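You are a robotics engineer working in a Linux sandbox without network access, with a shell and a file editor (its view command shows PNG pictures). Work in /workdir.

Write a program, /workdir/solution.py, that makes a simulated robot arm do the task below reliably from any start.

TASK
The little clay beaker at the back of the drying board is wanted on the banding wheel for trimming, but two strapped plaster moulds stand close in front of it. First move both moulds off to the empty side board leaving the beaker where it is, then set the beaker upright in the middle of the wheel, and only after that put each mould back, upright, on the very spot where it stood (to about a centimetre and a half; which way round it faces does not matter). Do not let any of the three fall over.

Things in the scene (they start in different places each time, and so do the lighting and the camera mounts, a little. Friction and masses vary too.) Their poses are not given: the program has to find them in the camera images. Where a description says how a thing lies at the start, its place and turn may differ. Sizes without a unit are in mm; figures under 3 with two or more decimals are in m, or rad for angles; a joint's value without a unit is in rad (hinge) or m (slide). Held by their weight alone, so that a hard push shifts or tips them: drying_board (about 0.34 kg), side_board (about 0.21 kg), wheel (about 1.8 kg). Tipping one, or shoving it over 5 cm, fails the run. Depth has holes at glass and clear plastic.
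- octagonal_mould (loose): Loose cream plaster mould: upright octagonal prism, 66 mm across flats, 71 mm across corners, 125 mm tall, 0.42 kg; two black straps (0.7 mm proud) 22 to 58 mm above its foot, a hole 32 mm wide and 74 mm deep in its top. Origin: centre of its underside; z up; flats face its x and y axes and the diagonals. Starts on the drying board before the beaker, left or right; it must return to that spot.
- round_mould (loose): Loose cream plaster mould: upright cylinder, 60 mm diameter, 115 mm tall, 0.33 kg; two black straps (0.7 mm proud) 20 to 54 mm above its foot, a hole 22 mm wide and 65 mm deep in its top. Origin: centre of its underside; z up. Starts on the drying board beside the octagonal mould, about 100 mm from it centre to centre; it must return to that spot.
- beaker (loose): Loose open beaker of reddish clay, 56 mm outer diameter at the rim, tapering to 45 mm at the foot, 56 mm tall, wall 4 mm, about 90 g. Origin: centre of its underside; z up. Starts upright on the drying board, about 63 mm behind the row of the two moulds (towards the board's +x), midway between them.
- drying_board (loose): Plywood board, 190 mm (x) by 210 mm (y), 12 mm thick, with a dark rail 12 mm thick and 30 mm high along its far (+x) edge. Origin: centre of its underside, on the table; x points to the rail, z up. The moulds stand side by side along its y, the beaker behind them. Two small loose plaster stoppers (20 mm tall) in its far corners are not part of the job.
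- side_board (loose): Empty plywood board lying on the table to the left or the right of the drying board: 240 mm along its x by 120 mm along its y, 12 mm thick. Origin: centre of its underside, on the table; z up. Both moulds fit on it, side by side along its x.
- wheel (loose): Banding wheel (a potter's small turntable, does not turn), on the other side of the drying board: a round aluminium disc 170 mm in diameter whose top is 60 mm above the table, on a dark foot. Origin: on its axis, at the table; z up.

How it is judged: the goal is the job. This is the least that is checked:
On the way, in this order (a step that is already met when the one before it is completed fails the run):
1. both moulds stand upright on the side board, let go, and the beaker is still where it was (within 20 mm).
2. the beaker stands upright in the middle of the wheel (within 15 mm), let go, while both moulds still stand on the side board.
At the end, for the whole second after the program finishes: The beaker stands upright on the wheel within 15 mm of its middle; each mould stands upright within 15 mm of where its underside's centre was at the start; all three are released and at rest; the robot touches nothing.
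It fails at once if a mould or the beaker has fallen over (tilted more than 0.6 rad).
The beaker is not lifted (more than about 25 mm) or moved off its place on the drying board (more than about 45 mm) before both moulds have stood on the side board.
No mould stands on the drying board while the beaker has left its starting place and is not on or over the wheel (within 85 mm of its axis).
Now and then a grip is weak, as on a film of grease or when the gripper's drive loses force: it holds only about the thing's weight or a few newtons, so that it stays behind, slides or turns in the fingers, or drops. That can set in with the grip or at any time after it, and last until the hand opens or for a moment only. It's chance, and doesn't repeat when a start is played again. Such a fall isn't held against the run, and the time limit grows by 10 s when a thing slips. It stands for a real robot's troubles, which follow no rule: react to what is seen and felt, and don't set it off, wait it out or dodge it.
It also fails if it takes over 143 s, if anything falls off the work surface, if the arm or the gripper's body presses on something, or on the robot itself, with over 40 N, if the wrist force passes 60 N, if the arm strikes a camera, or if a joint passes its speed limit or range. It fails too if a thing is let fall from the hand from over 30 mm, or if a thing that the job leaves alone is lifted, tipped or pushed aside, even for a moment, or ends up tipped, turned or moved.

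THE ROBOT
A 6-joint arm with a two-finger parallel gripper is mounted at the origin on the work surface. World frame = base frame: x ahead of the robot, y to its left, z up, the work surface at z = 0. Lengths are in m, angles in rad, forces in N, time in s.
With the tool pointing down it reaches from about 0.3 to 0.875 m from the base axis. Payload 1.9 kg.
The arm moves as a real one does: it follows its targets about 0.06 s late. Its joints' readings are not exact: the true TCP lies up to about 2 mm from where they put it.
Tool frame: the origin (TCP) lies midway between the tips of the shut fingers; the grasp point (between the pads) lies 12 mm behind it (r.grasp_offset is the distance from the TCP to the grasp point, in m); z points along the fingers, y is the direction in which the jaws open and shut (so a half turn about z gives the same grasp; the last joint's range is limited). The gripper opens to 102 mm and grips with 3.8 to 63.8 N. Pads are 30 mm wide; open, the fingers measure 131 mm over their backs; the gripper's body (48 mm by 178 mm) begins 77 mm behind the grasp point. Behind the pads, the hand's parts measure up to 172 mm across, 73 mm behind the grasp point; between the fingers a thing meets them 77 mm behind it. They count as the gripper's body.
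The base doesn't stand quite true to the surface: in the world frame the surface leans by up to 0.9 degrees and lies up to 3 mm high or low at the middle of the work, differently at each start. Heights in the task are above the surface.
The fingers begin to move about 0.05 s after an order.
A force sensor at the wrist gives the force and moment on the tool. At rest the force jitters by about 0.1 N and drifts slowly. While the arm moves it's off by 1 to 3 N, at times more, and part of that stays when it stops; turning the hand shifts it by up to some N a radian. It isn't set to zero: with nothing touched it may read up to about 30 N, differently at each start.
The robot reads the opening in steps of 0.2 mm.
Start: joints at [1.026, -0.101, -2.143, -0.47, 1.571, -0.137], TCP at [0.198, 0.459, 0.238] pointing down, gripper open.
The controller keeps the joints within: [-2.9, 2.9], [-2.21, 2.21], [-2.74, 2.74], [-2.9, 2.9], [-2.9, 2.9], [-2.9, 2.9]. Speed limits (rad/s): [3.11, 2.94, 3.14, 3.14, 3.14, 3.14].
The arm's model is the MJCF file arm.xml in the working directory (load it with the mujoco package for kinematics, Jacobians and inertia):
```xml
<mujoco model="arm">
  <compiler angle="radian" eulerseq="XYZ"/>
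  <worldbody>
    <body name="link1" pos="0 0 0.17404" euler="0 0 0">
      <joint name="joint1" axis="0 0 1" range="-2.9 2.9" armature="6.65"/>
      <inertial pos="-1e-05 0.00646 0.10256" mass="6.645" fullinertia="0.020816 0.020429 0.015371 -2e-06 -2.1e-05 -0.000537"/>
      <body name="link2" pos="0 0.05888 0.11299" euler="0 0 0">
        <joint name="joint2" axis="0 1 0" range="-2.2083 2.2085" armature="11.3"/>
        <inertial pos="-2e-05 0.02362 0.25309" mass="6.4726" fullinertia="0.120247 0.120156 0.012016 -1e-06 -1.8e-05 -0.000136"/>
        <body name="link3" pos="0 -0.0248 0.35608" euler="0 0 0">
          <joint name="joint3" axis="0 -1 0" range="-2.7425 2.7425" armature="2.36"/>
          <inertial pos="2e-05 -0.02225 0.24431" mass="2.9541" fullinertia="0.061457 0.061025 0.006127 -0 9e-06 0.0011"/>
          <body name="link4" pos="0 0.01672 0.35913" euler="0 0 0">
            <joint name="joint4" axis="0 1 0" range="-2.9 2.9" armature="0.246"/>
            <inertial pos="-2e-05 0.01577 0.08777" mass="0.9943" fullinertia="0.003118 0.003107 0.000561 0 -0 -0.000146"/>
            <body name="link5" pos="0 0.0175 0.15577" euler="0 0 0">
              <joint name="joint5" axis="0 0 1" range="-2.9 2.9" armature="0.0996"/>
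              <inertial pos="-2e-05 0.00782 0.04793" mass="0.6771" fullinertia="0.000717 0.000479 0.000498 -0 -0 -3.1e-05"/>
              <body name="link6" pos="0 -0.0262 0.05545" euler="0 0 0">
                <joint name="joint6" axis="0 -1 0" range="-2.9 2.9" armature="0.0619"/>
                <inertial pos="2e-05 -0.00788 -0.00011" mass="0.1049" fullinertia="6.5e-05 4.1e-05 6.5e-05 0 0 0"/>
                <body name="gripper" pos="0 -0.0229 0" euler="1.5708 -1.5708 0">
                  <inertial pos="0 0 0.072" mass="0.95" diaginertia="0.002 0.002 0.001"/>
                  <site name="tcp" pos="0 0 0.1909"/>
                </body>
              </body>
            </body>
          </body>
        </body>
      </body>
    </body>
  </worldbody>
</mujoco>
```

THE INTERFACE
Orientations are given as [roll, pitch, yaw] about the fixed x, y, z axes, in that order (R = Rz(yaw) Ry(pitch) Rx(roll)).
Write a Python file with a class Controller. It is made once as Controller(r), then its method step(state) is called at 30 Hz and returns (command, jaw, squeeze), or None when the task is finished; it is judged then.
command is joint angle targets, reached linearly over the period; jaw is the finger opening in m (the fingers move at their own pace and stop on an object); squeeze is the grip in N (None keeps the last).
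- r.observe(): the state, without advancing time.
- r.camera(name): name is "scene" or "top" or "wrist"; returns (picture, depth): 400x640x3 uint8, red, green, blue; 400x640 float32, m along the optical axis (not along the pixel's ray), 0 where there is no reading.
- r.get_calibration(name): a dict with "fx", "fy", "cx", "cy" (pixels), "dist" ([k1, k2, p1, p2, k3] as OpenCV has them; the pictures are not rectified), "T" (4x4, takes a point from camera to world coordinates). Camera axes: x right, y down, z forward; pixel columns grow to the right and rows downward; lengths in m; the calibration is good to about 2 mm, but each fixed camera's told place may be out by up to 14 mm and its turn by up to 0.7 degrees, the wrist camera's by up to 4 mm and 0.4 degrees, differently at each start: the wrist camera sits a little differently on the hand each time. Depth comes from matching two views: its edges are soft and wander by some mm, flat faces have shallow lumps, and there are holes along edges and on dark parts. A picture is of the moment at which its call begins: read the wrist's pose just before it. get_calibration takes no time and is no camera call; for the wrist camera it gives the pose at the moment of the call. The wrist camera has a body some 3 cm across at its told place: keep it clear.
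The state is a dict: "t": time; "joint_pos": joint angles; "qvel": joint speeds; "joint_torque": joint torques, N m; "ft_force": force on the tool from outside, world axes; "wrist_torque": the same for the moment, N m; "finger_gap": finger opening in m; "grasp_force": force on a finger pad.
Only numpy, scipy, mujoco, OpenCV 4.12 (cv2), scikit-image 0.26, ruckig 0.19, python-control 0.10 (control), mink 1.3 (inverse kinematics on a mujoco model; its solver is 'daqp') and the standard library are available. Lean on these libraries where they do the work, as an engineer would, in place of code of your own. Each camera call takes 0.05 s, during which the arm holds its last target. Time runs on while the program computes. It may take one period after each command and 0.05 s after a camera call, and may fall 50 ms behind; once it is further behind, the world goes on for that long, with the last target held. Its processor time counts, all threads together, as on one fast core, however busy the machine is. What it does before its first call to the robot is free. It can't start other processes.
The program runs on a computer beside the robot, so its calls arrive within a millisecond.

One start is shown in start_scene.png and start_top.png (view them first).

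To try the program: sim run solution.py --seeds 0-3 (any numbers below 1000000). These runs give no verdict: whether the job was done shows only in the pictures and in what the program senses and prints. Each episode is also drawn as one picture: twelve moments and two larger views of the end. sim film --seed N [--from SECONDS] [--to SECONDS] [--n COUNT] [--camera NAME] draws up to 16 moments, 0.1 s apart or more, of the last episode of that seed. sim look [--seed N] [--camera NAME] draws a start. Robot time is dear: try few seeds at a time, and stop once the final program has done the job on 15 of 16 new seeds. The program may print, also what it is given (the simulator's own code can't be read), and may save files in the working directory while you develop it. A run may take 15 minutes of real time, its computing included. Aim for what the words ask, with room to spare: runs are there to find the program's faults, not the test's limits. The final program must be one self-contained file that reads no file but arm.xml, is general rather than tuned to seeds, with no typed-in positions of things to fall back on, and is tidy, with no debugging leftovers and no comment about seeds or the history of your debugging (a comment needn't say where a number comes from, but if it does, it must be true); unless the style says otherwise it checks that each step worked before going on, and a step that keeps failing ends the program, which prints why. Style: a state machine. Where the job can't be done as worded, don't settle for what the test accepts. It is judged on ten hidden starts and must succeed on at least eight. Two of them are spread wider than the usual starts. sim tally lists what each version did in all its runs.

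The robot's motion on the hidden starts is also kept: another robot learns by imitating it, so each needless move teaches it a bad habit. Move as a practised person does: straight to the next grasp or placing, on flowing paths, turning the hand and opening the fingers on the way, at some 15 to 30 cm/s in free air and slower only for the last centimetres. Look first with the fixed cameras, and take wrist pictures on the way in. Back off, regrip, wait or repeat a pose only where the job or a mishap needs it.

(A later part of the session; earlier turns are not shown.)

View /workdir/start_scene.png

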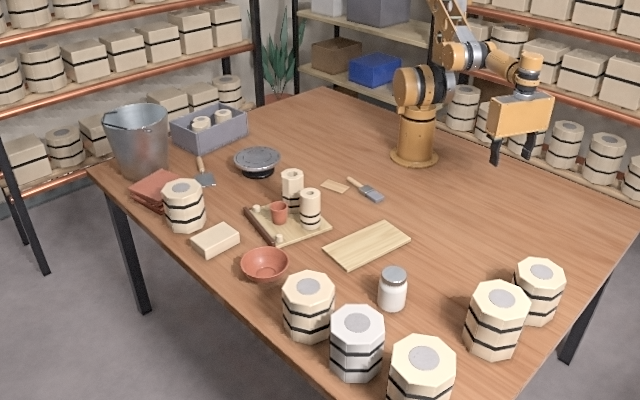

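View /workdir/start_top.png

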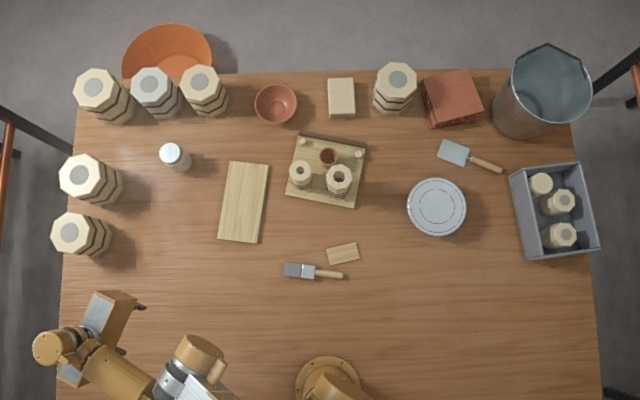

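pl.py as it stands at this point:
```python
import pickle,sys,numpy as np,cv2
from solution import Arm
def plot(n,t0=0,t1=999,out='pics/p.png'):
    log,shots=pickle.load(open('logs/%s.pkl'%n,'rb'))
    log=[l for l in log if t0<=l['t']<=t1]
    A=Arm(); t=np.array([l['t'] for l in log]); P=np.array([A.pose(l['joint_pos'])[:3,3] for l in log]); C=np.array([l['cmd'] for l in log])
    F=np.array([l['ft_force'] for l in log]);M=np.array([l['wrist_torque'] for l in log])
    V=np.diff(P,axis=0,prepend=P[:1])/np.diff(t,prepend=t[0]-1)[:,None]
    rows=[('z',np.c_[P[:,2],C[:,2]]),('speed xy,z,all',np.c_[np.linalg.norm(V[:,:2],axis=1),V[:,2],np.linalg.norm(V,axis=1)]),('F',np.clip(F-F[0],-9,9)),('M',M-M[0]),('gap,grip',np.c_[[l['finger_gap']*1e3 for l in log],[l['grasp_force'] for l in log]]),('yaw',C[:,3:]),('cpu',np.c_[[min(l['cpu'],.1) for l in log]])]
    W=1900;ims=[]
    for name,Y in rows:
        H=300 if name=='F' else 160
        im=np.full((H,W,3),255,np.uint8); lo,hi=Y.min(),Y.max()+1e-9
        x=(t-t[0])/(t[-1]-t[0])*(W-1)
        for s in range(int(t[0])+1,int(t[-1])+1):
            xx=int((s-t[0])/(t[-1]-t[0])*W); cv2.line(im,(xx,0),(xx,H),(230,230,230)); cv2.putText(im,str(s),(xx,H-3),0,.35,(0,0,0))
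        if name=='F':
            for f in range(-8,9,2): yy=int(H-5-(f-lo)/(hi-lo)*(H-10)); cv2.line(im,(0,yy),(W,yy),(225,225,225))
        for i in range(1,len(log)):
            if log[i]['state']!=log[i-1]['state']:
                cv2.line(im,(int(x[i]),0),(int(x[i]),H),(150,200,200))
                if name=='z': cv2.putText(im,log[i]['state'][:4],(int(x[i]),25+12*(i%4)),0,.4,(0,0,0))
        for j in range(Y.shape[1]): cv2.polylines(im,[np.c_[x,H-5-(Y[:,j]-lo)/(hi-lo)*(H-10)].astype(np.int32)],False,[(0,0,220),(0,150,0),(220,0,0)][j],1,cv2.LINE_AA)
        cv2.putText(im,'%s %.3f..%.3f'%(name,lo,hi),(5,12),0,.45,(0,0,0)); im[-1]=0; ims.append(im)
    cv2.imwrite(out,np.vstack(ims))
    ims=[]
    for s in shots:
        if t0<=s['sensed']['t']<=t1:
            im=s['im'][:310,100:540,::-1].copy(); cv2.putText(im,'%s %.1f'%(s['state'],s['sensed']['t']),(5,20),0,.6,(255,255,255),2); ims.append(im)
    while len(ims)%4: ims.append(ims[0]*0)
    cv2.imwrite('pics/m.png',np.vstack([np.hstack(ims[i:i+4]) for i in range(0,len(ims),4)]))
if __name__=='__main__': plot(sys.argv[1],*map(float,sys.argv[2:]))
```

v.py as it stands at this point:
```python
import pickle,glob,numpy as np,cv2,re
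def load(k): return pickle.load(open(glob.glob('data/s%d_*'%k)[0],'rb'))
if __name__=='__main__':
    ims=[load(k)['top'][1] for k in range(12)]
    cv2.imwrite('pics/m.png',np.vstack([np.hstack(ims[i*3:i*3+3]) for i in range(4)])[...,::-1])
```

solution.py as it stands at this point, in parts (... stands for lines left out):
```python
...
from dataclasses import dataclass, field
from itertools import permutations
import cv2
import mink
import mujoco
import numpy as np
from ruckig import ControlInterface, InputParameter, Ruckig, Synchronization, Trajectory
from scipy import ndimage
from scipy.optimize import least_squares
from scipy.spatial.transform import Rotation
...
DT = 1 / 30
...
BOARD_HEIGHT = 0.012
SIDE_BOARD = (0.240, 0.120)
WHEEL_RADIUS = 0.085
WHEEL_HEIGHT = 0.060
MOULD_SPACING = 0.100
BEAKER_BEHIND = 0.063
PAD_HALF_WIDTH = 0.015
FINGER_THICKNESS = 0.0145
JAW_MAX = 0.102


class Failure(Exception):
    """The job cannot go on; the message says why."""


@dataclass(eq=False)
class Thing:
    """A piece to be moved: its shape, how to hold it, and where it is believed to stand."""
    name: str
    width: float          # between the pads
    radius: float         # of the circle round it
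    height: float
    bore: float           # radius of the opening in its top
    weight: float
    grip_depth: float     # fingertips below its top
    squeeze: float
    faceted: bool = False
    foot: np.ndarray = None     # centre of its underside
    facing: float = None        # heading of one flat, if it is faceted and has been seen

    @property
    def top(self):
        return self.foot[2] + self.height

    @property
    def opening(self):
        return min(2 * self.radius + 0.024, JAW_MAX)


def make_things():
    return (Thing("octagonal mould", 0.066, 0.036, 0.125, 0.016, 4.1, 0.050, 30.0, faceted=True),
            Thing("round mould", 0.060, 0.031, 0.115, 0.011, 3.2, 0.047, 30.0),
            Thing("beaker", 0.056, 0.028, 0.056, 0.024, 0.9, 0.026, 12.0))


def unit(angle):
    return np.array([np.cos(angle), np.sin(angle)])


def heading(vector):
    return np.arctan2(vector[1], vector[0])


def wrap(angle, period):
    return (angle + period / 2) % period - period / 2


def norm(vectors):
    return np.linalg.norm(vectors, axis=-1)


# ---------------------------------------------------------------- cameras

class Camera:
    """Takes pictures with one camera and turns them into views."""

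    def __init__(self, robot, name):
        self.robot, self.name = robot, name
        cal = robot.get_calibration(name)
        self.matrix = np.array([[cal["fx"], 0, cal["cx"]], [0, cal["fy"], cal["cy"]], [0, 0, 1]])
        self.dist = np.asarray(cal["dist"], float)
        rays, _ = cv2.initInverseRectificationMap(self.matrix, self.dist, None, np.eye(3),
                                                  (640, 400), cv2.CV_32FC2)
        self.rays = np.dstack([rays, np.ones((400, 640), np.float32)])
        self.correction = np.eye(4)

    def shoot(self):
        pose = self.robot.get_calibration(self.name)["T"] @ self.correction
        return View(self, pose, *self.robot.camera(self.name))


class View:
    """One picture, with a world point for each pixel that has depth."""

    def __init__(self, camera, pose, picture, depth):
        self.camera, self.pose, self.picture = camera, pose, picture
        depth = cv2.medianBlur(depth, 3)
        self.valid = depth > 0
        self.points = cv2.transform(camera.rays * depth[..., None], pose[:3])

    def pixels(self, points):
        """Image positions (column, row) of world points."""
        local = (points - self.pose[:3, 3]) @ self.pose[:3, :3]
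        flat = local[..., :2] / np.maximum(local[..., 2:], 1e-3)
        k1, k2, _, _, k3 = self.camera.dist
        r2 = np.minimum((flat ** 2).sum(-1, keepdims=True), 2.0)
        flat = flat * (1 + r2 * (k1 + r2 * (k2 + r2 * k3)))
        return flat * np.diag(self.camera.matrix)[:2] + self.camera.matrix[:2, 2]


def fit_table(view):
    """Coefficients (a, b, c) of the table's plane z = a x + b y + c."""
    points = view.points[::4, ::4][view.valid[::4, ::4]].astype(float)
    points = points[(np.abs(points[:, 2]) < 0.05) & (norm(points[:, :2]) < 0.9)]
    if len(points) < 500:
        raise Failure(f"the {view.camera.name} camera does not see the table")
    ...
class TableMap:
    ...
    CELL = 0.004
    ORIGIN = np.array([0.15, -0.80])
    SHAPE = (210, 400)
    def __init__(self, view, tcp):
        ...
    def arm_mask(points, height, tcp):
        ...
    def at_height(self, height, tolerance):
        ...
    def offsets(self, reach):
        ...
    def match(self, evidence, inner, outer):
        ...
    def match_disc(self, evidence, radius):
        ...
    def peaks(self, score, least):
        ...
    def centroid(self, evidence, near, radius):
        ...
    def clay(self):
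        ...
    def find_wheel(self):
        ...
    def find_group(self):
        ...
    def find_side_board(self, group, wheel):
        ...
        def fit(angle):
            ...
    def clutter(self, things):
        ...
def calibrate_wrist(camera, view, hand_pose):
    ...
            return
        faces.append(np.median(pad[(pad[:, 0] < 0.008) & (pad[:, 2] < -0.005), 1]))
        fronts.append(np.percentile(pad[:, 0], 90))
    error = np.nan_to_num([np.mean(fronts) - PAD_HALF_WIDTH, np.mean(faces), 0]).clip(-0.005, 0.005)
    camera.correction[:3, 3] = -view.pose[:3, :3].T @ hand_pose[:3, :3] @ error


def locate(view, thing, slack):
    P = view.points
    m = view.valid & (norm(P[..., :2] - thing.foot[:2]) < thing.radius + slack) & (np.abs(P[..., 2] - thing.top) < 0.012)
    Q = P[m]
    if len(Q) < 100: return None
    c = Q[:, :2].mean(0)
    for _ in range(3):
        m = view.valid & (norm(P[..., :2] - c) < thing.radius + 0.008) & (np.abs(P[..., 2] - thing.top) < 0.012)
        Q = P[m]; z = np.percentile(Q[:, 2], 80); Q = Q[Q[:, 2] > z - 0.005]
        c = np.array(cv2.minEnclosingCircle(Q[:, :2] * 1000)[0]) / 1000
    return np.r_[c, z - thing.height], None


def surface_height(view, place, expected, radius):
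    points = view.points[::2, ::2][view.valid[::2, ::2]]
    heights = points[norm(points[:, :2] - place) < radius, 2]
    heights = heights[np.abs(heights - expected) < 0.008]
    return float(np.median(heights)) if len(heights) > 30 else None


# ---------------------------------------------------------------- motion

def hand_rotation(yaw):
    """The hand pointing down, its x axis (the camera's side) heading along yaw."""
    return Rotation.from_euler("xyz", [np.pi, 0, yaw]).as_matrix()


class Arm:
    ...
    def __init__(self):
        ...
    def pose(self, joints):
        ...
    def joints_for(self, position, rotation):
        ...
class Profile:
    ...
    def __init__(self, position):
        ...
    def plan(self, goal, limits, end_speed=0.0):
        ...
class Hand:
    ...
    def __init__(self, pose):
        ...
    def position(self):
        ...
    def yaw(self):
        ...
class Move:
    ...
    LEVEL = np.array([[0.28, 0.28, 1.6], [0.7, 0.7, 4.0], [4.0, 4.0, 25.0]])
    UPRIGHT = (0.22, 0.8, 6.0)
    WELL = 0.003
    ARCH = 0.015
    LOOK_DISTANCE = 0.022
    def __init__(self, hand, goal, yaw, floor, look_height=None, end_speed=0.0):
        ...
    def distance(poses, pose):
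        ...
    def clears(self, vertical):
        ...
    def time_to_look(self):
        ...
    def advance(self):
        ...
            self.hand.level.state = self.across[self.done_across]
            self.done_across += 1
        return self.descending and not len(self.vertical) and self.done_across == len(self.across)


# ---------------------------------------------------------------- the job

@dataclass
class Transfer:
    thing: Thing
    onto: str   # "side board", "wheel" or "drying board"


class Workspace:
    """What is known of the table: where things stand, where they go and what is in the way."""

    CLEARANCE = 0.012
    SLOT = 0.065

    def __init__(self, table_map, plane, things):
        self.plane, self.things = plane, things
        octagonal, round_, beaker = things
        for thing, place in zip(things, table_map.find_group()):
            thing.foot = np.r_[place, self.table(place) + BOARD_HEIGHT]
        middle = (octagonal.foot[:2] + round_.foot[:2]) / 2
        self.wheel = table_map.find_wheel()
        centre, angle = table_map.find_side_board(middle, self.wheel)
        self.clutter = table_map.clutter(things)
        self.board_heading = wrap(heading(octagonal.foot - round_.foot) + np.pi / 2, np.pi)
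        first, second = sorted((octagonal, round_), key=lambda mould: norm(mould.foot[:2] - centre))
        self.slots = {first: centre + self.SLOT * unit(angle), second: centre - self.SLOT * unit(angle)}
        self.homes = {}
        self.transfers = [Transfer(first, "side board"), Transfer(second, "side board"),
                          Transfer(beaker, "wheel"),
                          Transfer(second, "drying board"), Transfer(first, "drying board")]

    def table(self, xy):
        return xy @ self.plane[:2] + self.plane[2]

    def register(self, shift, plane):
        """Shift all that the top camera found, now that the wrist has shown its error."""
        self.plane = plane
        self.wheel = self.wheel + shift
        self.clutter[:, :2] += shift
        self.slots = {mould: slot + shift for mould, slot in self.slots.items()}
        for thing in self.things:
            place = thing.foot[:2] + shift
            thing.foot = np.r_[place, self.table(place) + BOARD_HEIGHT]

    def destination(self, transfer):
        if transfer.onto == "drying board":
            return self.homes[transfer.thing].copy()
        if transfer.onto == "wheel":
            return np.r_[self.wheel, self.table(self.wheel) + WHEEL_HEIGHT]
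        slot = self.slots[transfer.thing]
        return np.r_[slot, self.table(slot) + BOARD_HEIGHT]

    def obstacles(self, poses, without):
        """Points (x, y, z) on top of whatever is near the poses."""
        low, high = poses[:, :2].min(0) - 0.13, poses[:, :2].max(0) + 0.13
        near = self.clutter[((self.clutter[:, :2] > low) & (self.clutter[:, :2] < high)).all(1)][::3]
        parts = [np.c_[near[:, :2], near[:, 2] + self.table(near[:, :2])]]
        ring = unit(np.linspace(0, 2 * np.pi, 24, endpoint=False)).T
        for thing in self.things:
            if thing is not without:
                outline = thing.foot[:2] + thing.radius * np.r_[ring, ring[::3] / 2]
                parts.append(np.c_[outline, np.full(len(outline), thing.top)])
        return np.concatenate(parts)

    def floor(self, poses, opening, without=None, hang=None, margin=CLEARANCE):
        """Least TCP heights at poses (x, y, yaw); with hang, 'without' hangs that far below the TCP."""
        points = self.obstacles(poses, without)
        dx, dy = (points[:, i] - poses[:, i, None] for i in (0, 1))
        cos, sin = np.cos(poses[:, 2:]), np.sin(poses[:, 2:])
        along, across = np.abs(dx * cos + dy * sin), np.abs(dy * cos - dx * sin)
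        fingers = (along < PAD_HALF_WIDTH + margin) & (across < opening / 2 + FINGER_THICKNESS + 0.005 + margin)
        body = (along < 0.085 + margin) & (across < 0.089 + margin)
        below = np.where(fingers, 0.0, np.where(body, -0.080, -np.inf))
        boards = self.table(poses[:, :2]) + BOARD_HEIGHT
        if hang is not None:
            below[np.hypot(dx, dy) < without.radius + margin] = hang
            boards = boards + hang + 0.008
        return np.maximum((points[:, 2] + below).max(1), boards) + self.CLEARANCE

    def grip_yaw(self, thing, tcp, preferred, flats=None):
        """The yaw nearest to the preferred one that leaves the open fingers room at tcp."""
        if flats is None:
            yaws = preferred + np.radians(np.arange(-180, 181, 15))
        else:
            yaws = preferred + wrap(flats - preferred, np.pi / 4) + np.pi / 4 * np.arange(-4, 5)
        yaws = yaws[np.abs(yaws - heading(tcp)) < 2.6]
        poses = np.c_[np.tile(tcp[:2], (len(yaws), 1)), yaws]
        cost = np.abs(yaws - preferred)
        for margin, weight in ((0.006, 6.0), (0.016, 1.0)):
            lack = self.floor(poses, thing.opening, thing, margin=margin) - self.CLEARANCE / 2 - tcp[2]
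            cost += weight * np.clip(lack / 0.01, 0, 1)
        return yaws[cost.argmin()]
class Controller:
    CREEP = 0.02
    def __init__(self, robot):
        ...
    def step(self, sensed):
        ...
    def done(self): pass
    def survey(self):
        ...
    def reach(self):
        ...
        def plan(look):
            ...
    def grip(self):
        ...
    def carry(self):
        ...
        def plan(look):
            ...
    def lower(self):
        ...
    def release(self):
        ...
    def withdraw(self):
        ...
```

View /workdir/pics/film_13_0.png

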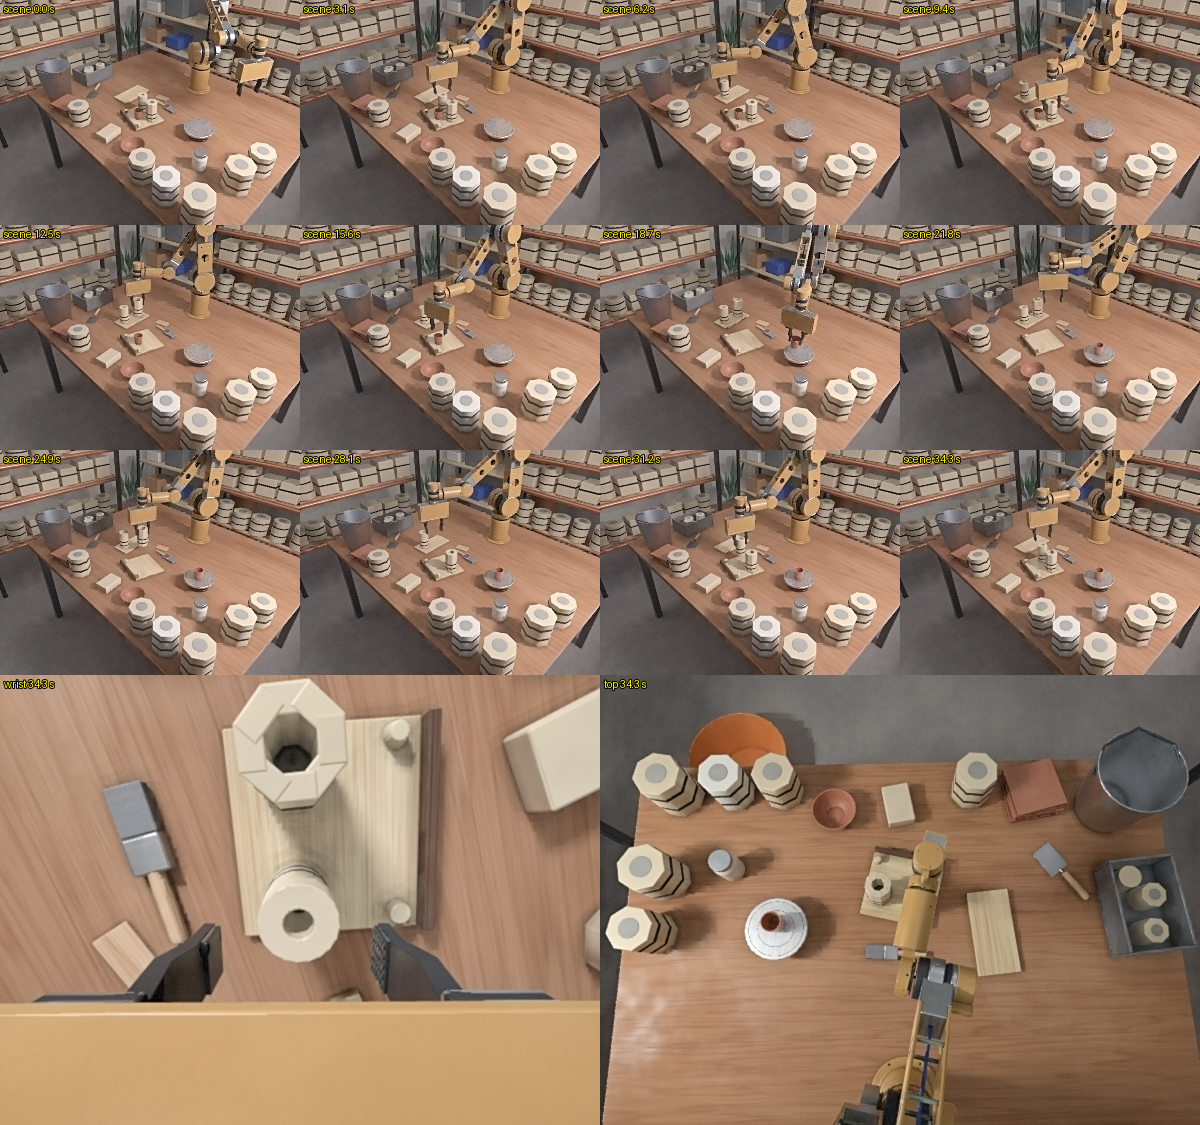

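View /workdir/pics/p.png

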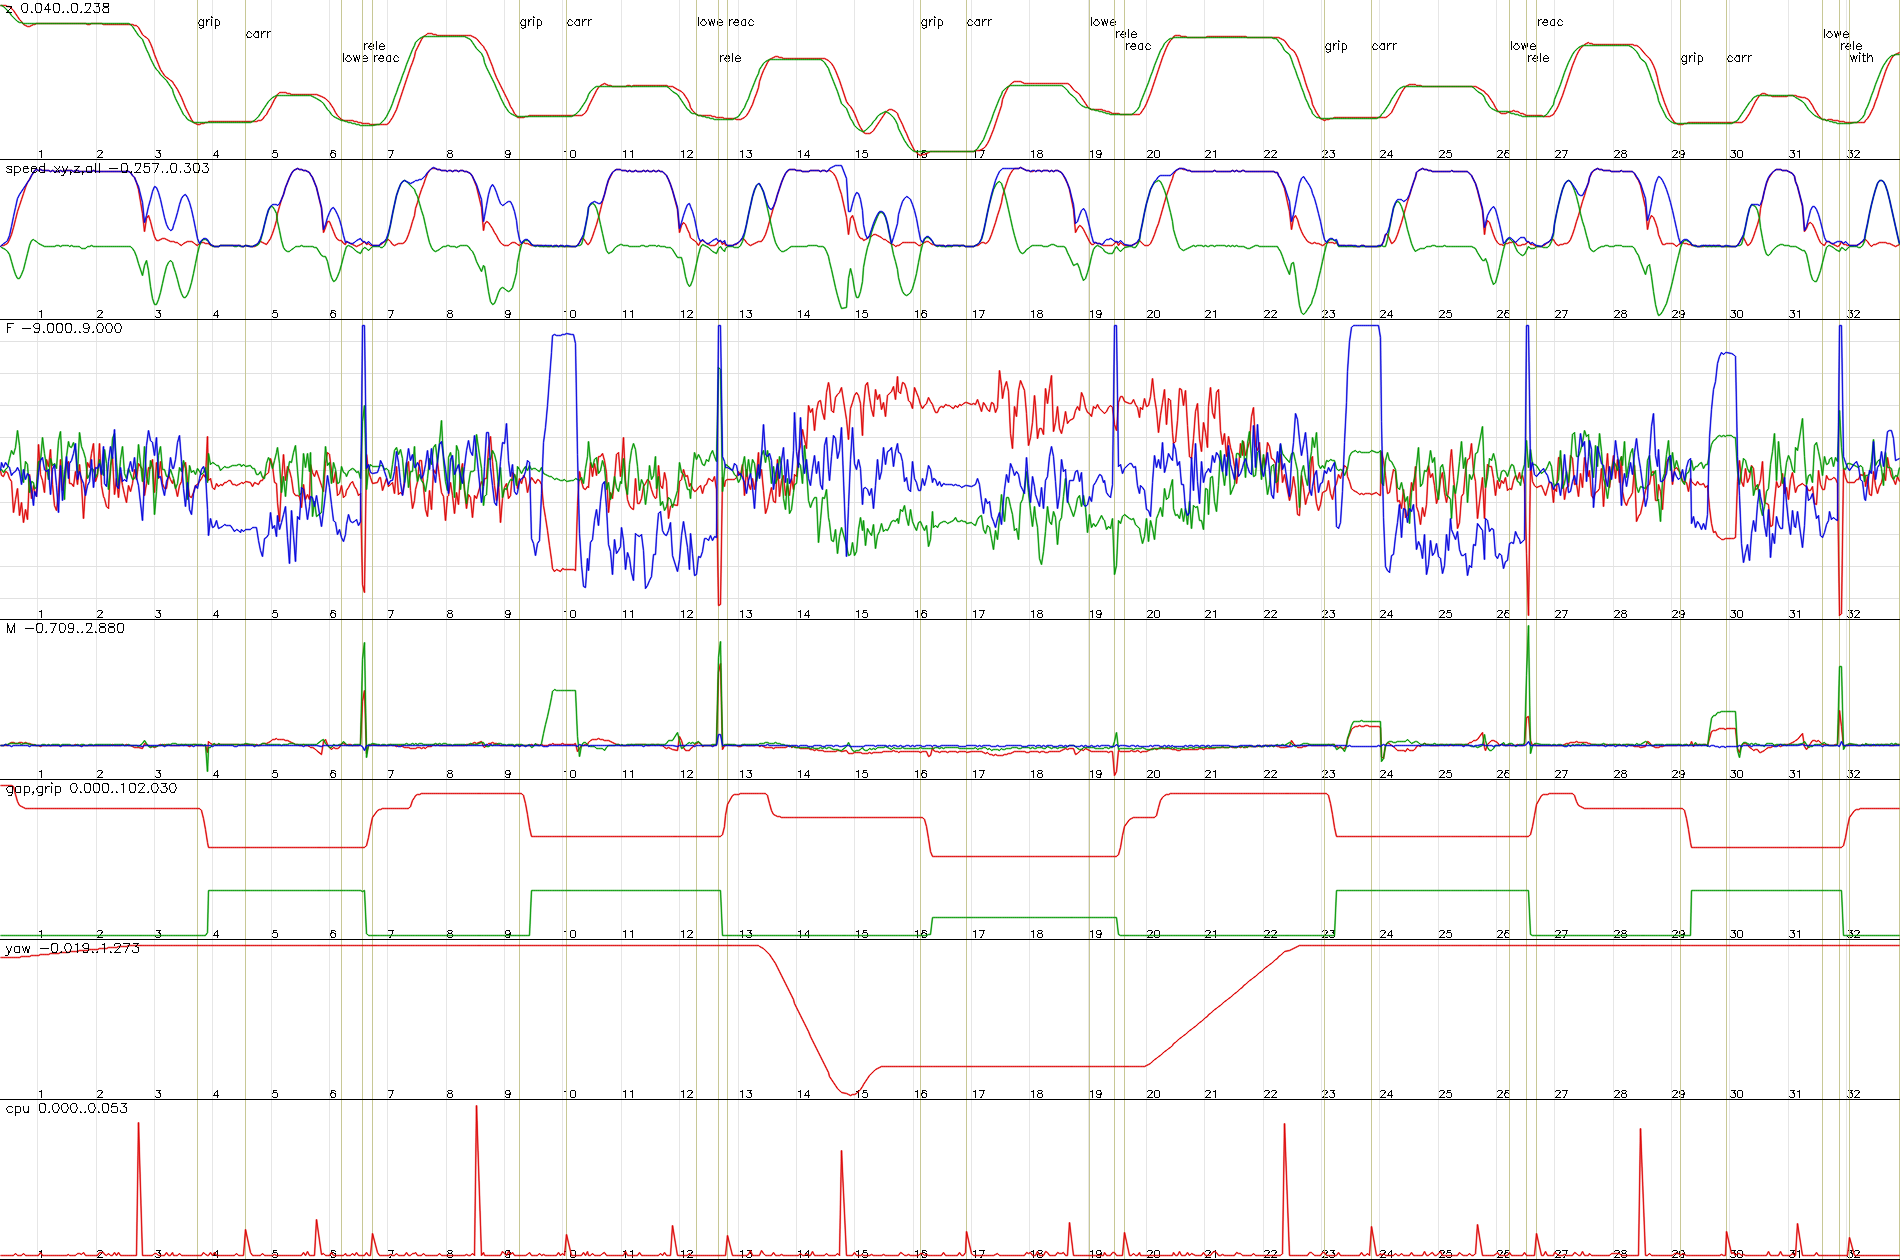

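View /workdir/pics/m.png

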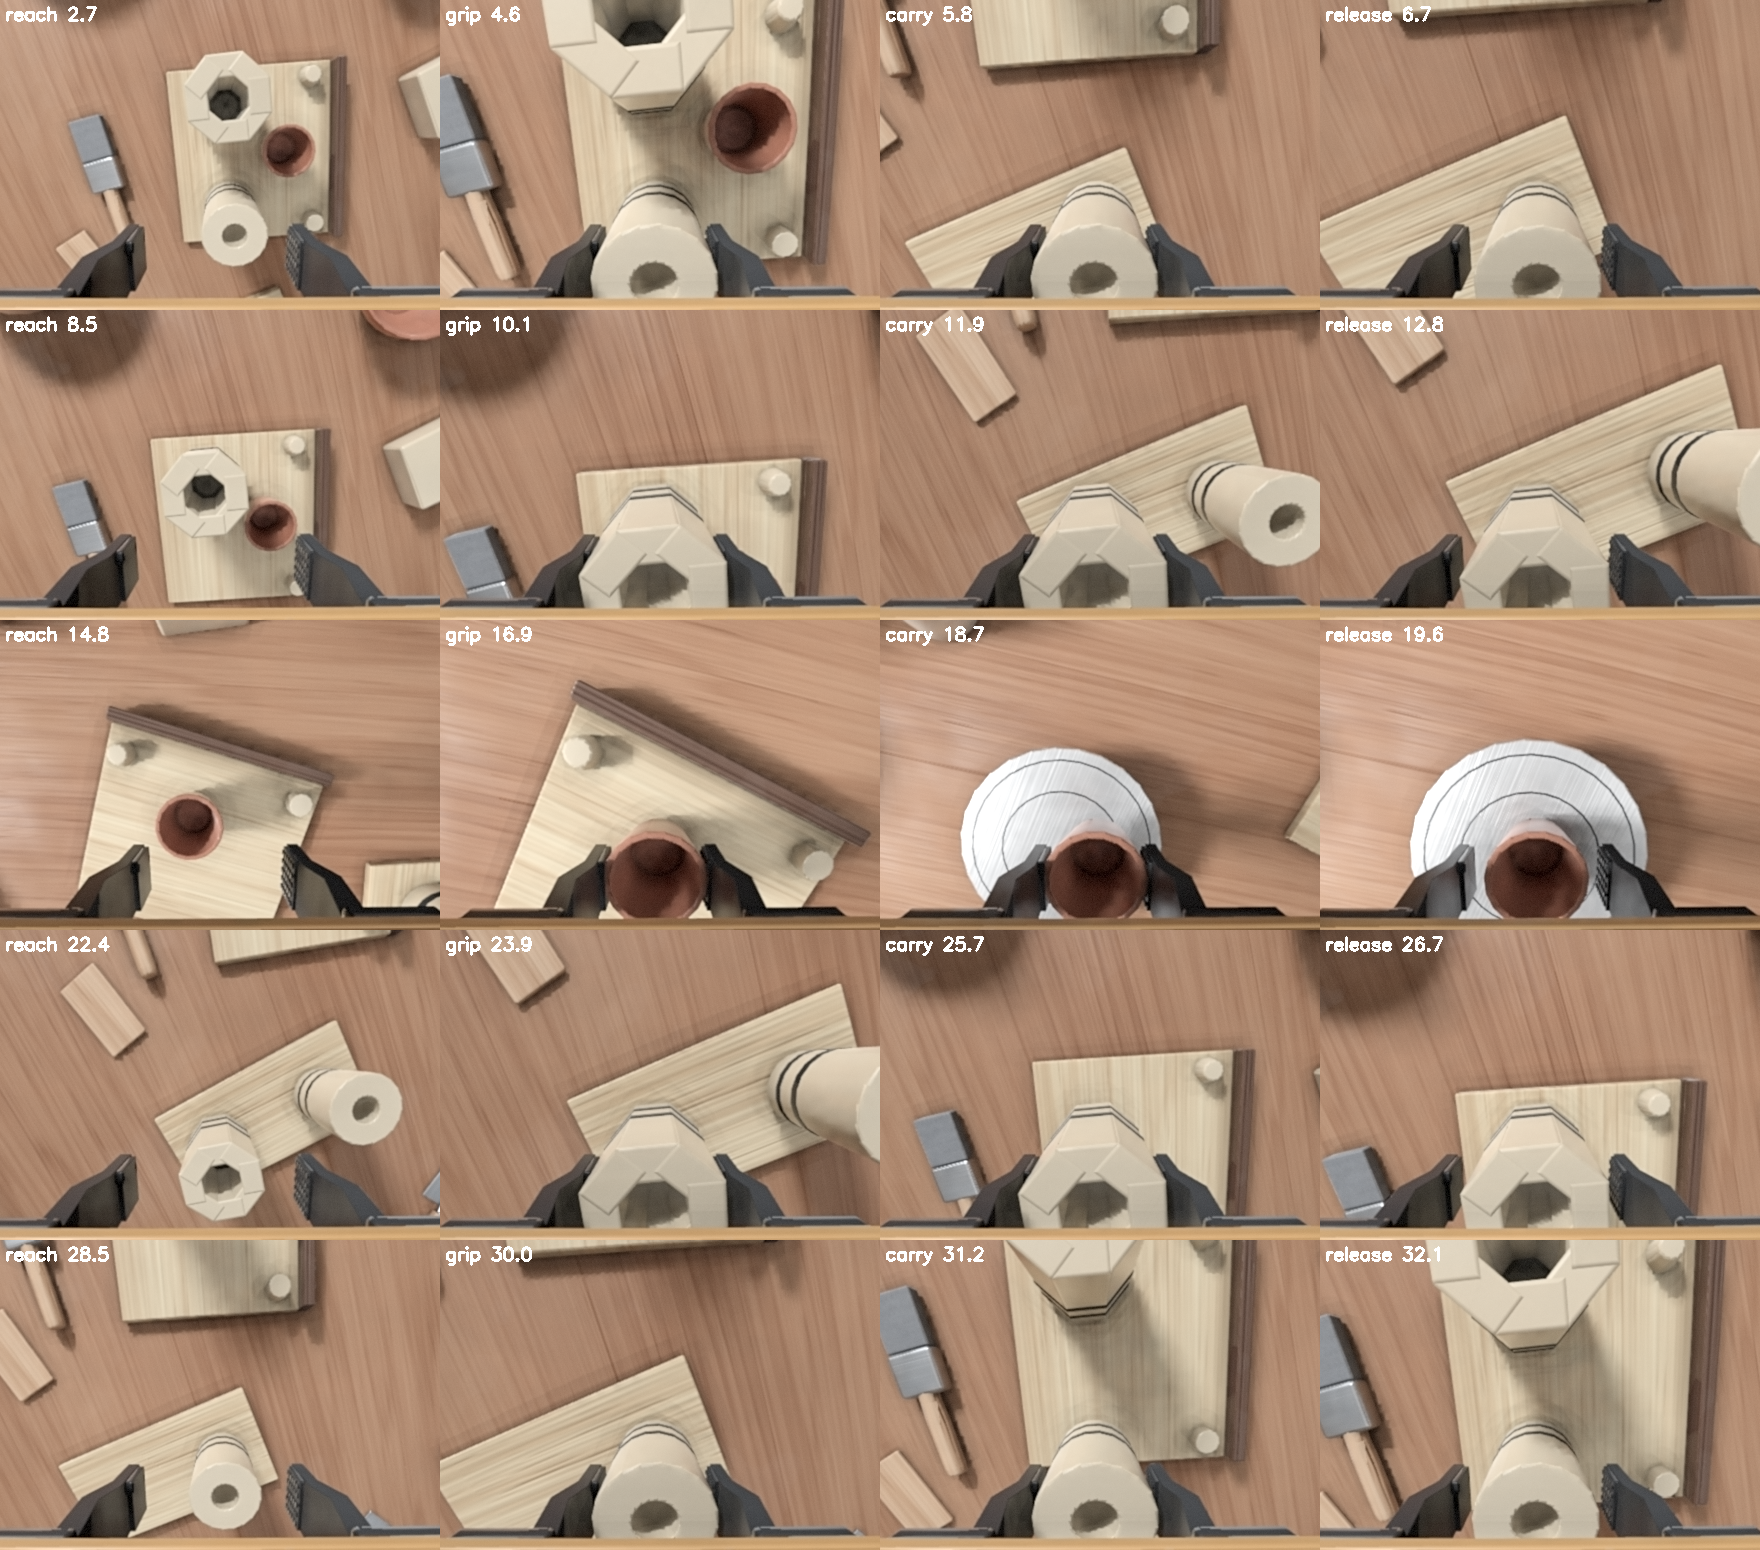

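```bash
cd /workdir; python - <<'E'
s=open('p2.py').read()
a=s.index('def locate(');b=s.index('# ---------------------------------------------------------------- motion')
s=s[:a]+'''@dataclass
class Face:
    """A round or octagonal top face, as the wrist camera found it."""
    centre: np.ndarray
    normal: np.ndarray
    facing: float       # heading of a flat, if it has flats

    @property
    def tilt(self):
        return np.arccos(self.normal[2])


class CloseView:
    """A wrist picture, together with the hand's pose at that moment."""

    def __init__(self, view, hand_pose, gap):
        self.view, self.hand_pose, self.gap = view, hand_pose, gap

    def level_patch(self, centre, reach, cell):
        """Resample on a level square about centre: grid, points seen there, their use, brightness."""
        steps = np.arange(-round(reach / cell), round(reach / cell) + 1) * cell
        grid = centre + np.stack(np.meshgrid(steps, steps, [0.0], indexing="ij"), -1)[:, :, 0]
        pixels = self.view.pixels(grid).astype(np.float32)
        points = cv2.remap(self.view.points, pixels, None, cv2.INTER_NEAREST)
        usable = cv2.remap(self.view.valid.view(np.uint8), pixels, None, cv2.INTER_NEAREST) > 0
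        x, y, z = np.moveaxis((points - self.hand_pose[:3, 3]) @ self.hand_pose[:3, :3], -1, 0)
        finger = (np.abs(x) < 0.022) & (np.abs(y) > self.gap / 2 - 0.001) & (z < 0.006)
        grey = cv2.remap(self.view.picture, pixels, None, cv2.INTER_LINEAR).mean(-1, dtype=np.float32)
        return grid, points, usable & ~finger & (z > -0.068), grey

    def match_ring(self, guess, inner, outer, slack, band):
        """The best place for a level ring within slack of guess, and the points seen on it."""
        cell = max(outer, slack) / 36
        size = round((outer + 0.008) / cell)
        grid, points, usable, _ = self.level_patch(guess, (size + 1) * cell + slack, cell)
        above = points[..., 2] - guess[2]
        on, through = usable & (np.abs(above) < band), usable & (above <= -band)
        radius = np.hypot(*np.ogrid[-size:size + 1, -size:size + 1]) * cell
        ring = np.clip(np.minimum(outer - radius, radius - inner if inner else cell) / cell + 0.5, 0, 1)
        kernel = ((2 * ring - 1) * (radius < size * cell)).astype(np.float32)
        score = cv2.matchTemplate(on.astype(np.float32) - through, kernel, cv2.TM_CCORR)
        places = grid[size:-size, size:-size, :2]
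        best = places.reshape(-1, 2)[score.argmax()]
        summit = np.maximum(score - score.max() + 0.04 * ring.sum(), 0) * (norm(places - best) < 0.006)
        best = np.tensordot(summit, places, 2) / summit.sum()
        radius = norm(grid[..., :2] - best)
        face, border = (radius >= inner) & (radius < outer), (radius > outer + 0.004) & (radius < outer + 0.009)
        seen, stray = (on & face).sum(), (through & face).sum() + (on & border).sum()
        return best, points[on & face].astype(float), seen / ring.sum(), stray / max(seen, 1)

    def find_face(self, guess, inner, outer, slack, rise=0.014):
        """A top face within slack of guess and within rise of its height, or None."""
        centre = np.array(guess, float)
        for band in (rise, 0.007):
            place, points, cover, stray = self.match_ring(centre, inner, outer, slack, band)
            if cover < 0.15:
                return None
            centre, slack = np.r_[place, np.percentile(points[:, 2], 65)], 0.008
        self.dbg = cover, stray
        if stray > 0.4:
            return None
        slope = least_squares(lambda p: (points[::5, :2] - place) @ p[:2] + p[2] - points[::5, 2],
                              [0, 0, centre[2]], loss="cauchy", f_scale=0.001, max_nfev=10).x
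        normal = np.r_[-slope[:2], 1]
        return Face(centre, normal / norm(normal), self.facing(centre, outer))

    def find_top(self, thing, guess, slack, rise=0.014):
        return self.find_face(guess, thing.bore, thing.width / 2, slack, rise)

    def facing(self, centre, radius):
        """The heading, modulo 45 degrees, that the edges of a top face share."""
        grid, _, _, grey = self.level_patch(centre, radius + 0.008, 0.0007)
        gradient = (ndimage.gaussian_filter(grey, 1.5, order=(1, 0))
                    + 1j * ndimage.gaussian_filter(grey, 1.5, order=(0, 1)))
        gradient = gradient[np.abs(norm(grid - centre) - 0.75 * radius) < 0.39 * radius]
        return np.angle(np.sum(np.minimum(np.abs(gradient), 8) ** 2 * np.exp(8j * np.angle(gradient)))) / 8

    def surface_height(self, place, expected, radius):
        """Height of the level surface that lies about place at about the expected height, or None."""
        _, points, usable, _ = self.level_patch(np.r_[place, expected], radius, 0.003)
        heights = points[usable & (np.abs(points[..., 2] - expected) < 0.007), 2]
        return float(np.median(heights)) if len(heights) > 40 else None


'''+s[b:]
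open('p2.py','w').write(s)
E
cat p1.py p2.py p3.py > solution.py
cat > t2.py <<'E'
import pickle,sys,time
from solution import *
np.set_printoptions(precision=4,suppress=True,linewidth=190)
class R:
    def get_calibration(s,n): return s.s['cal']
    def camera(s,n): return s.s['im'],s.s['dep']
def views(n):
    log,shots=pickle.load(open('logs/%s.pkl'%n,'rb')); r=R(); A=Arm(); cam=None
    for s in shots[2:]:
        if s['name']!='wrist': continue
        r.s=s; cam=cam or Camera(r,'wrist'); cam.correction=s['corr']
        yield s,CloseView(cam.shoot(),A.pose(s['sensed']['joint_pos']),s['sensed']['finger_gap'])
if __name__=='__main__':
  ims=[]
  for s,cv in views(sys.argv[1]):
    if s['thing'] is None: continue
    th=Thing(**pickle.loads(s['thing'])); H=cv.hand_pose
    g=np.r_[th.foot[:2],th.top] if s['state']=='reach' else H[:3,3]+[0,0,th.grip_depth]
    t=time.process_time(); f=cv.find_top(th,g,0.035 if s['state']=='reach' else .012); t=time.process_time()-t
    if f is None: print(s['state'],th.name,None,getattr(cv,'dbg',0)); continue
    print(s['state'],th.name[:5],f.centre,'inhand',(f.centre-H[:3,3])@H[:3,:3],'tilt %.3f'%f.tilt,'facing %.1f'%np.degrees(wrap(f.facing-heading(H[:2,0]),np.pi/4)),np.array(cv.dbg),'%.3f'%t,cv.surface_height(f.centre[:2],f.centre[2]-th.height,.055))
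    im=s['im'][...,::-1].copy()
    def draw(c,r,n=32,a0=0):
        p=cv.view.pixels(c+np.c_[r*unit(a0+np.arange(n)*2*np.pi/n).T,np.zeros(n)]); cv2.polylines(im,[(p*16).astype(np.int32)],True,(0,255,0),1,cv2.LINE_AA,4)
    draw(f.centre,.0357,8,f.facing+np.pi/8) if th.faceted else draw(f.centre,th.width/2)
    if s['onto']=='wheel' and s['state'] in('carry','release'):
        w=cv.find_face(np.r_[s['wheel'],.064],0,.085,.03); print('  wheel',w and w.centre,cv.dbg)
        if w: draw(w.centre,.085)
    ims.append(im[:310,100:540])
  while len(ims)%4: ims.append(ims[0]*0)
  cv2.imwrite('pics/m.png',np.vstack([np.hstack(ims[i:i+4]) for i in range(0,len(ims),4)]))
E
python t2.py 0
cat > t3.py <<'E'
from v import load
from solution import *
class R:
    def __init__(s,D): s.D=D
    def get_calibration(s,n): return s.D[n][0]
    def camera(s,n): return s.D[n][1:]
for k in range(12):
    m=TableMap(Camera(R(load(k)),'top').shoot(),np.array([.198,.459,.238])); g=m.find_group()
    print([round(float(np.percentile(m.height[norm(m.xy-p)<.03],70))*1e3,1) for p in g[:2]],[int((m.height[norm(m.xy-p)<.045]>.1).sum()) for p in g[:2]])
E
python t3.py
```

View /workdir/pics/m.png

```text
reach round [ 0.5061 -0.0509  0.1303] inhand [-0.02    0.0158  0.0777] tilt 0.008 facing -12.4 [0.933  0.0268] 0.013 0.015850890427827835
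grip round [ 0.506  -0.0505  0.1318] inhand [ 0.0017 -0.0004 -0.0468] tilt 0.009 facing 2.2 [0.5903 0.0255] 0.010 0.016023004427552223
carry round [ 0.4928 -0.2299  0.1664] inhand [ 0.0017 -0.0004 -0.0468] tilt 0.008 facing 2.4 [0.5898 0.0255] 0.010 None
release round [ 0.4907 -0.2583  0.1289] inhand [ 0.0013  0.0009 -0.048 ] tilt 0.006 facing 1.2 [0.5764 0.0256] 0.009 0.014249242842197418
reach octag [0.5347 0.0601 0.1412] inhand [ 0.0294 -0.0089  0.052 ] tilt 0.012 facing 5.5 [0.9523 0.0361] 0.012 0.016781315207481384
grip octag [0.536  0.0622 0.1415] inhand [ 0.0032  0.0002 -0.0491] tilt 0.009 facing 4.6 [0.5902 0.0239] 0.010 0.016951635479927063
carry octag [ 0.372  -0.2417  0.1795] inhand [ 0.0031  0.0001 -0.0491] tilt 0.009 facing 4.5 [0.5893 0.0267] 0.010 None
release octag [ 0.3616 -0.2659  0.1387] inhand [ 0.0026  0.0008 -0.0505] tilt 0.009 facing 3.8 [0.5748 0.0207] 0.009 0.014061600901186466
reach beake [ 0.585  -0.0024  0.0705] inhand [ 0.0102 -0.0221  0.0597] tilt 0.021 facing 6.4 [0.7458 0.2887] 0.011 0.01630944199860096
grip beake [0.5855 0.0055 0.0734] inhand [ 0.0036 -0.0001 -0.0278] tilt 0.030 facing -0.2 [0.585  0.1327] 0.009 0.016495831310749054
carry beake [0.4595 0.3186 0.1604] inhand [ 0.0035 -0.0002 -0.0278] tilt 0.031 facing -0.9 [0.5896 0.0831] 0.010 0.1100015938282013
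  wheel [0.4394 0.344  0.0676] (np.float64(0.46694959094119737), np.float64(0.05099894847528917))
release beake [0.4506 0.3414 0.1223] inhand [ 0.0039  0.0004 -0.0287] tilt 0.018 facing 1.1 [0.6211 0.2396] 0.009 0.06716594099998474
  wheel [0.4391 0.3443 0.0676] (np.float64(0.46474005029005605), np.float64(0.04226096143687269))
reach octag [ 0.3616 -0.2667  0.1383] inhand [-0.025   0.0045  0.0524] tilt 0.010 facing 11.9 [0.9831 0.0111] 0.011 0.013774789869785309
grip octag [ 0.3602 -0.2652  0.1389] inhand [ 0.0039 -0.     -0.0489] tilt 0.003 facing 4.2 [0.6012 0.0256] 0.010 0.014096226543188095
carry octag [0.5223 0.0406 0.1783] inhand [ 0.0037 -0.     -0.0488] tilt 0.001 facing 4.7 [0.5996 0.0214] 0.009 None
release octag [0.5376 0.0626 0.1415] inhand [ 0.0038  0.0009 -0.0496] tilt 0.008 facing 3.1 [0.5957 0.0291] 0.009 0.016953423619270325
reach round [ 0.4912 -0.2584  0.1287] inhand [-0.0283  0.0066  0.0524] tilt 0.005 facing 19.0 [0.9427 0.0397] 0.011 0.014174765907227993
grip round [ 0.4923 -0.2588  0.129 ] inhand [ 0.0023  0.0001 -0.0459] tilt 0.010 facing -0.9 [0.6082 0.0271] 0.009 0.014282049611210823
carry round [ 0.5037 -0.0787  0.1638] inhand [ 0.0023  0.0001 -0.0459] tilt 0.016 facing 2.2 [0.6062 0.029 ] 0.009 None
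release round [ 0.5072 -0.0504  0.1305] inhand [ 0.0021  0.0002 -0.0471] tilt 0.006 facing -0.1 [0.5969 0.0356] 0.010 0.01602078787982464
[134.3, 124.5] [213, 196]
[131.9, 123.0] [215, 162]
[132.6, 124.6] [235, 170]
[134.2, 122.9] [202, 164]
[134.2, 122.9] [230, 159]
[131.6, 123.2] [211, 177]
[133.8, 122.5] [198, 160]
[134.7, 122.3] [202, 181]
[132.9, 123.4] [192, 169]
[134.4, 122.7] [218, 163]
[132.6, 125.4] [209, 186]
[132.3, 121.0] [224, 141]
```

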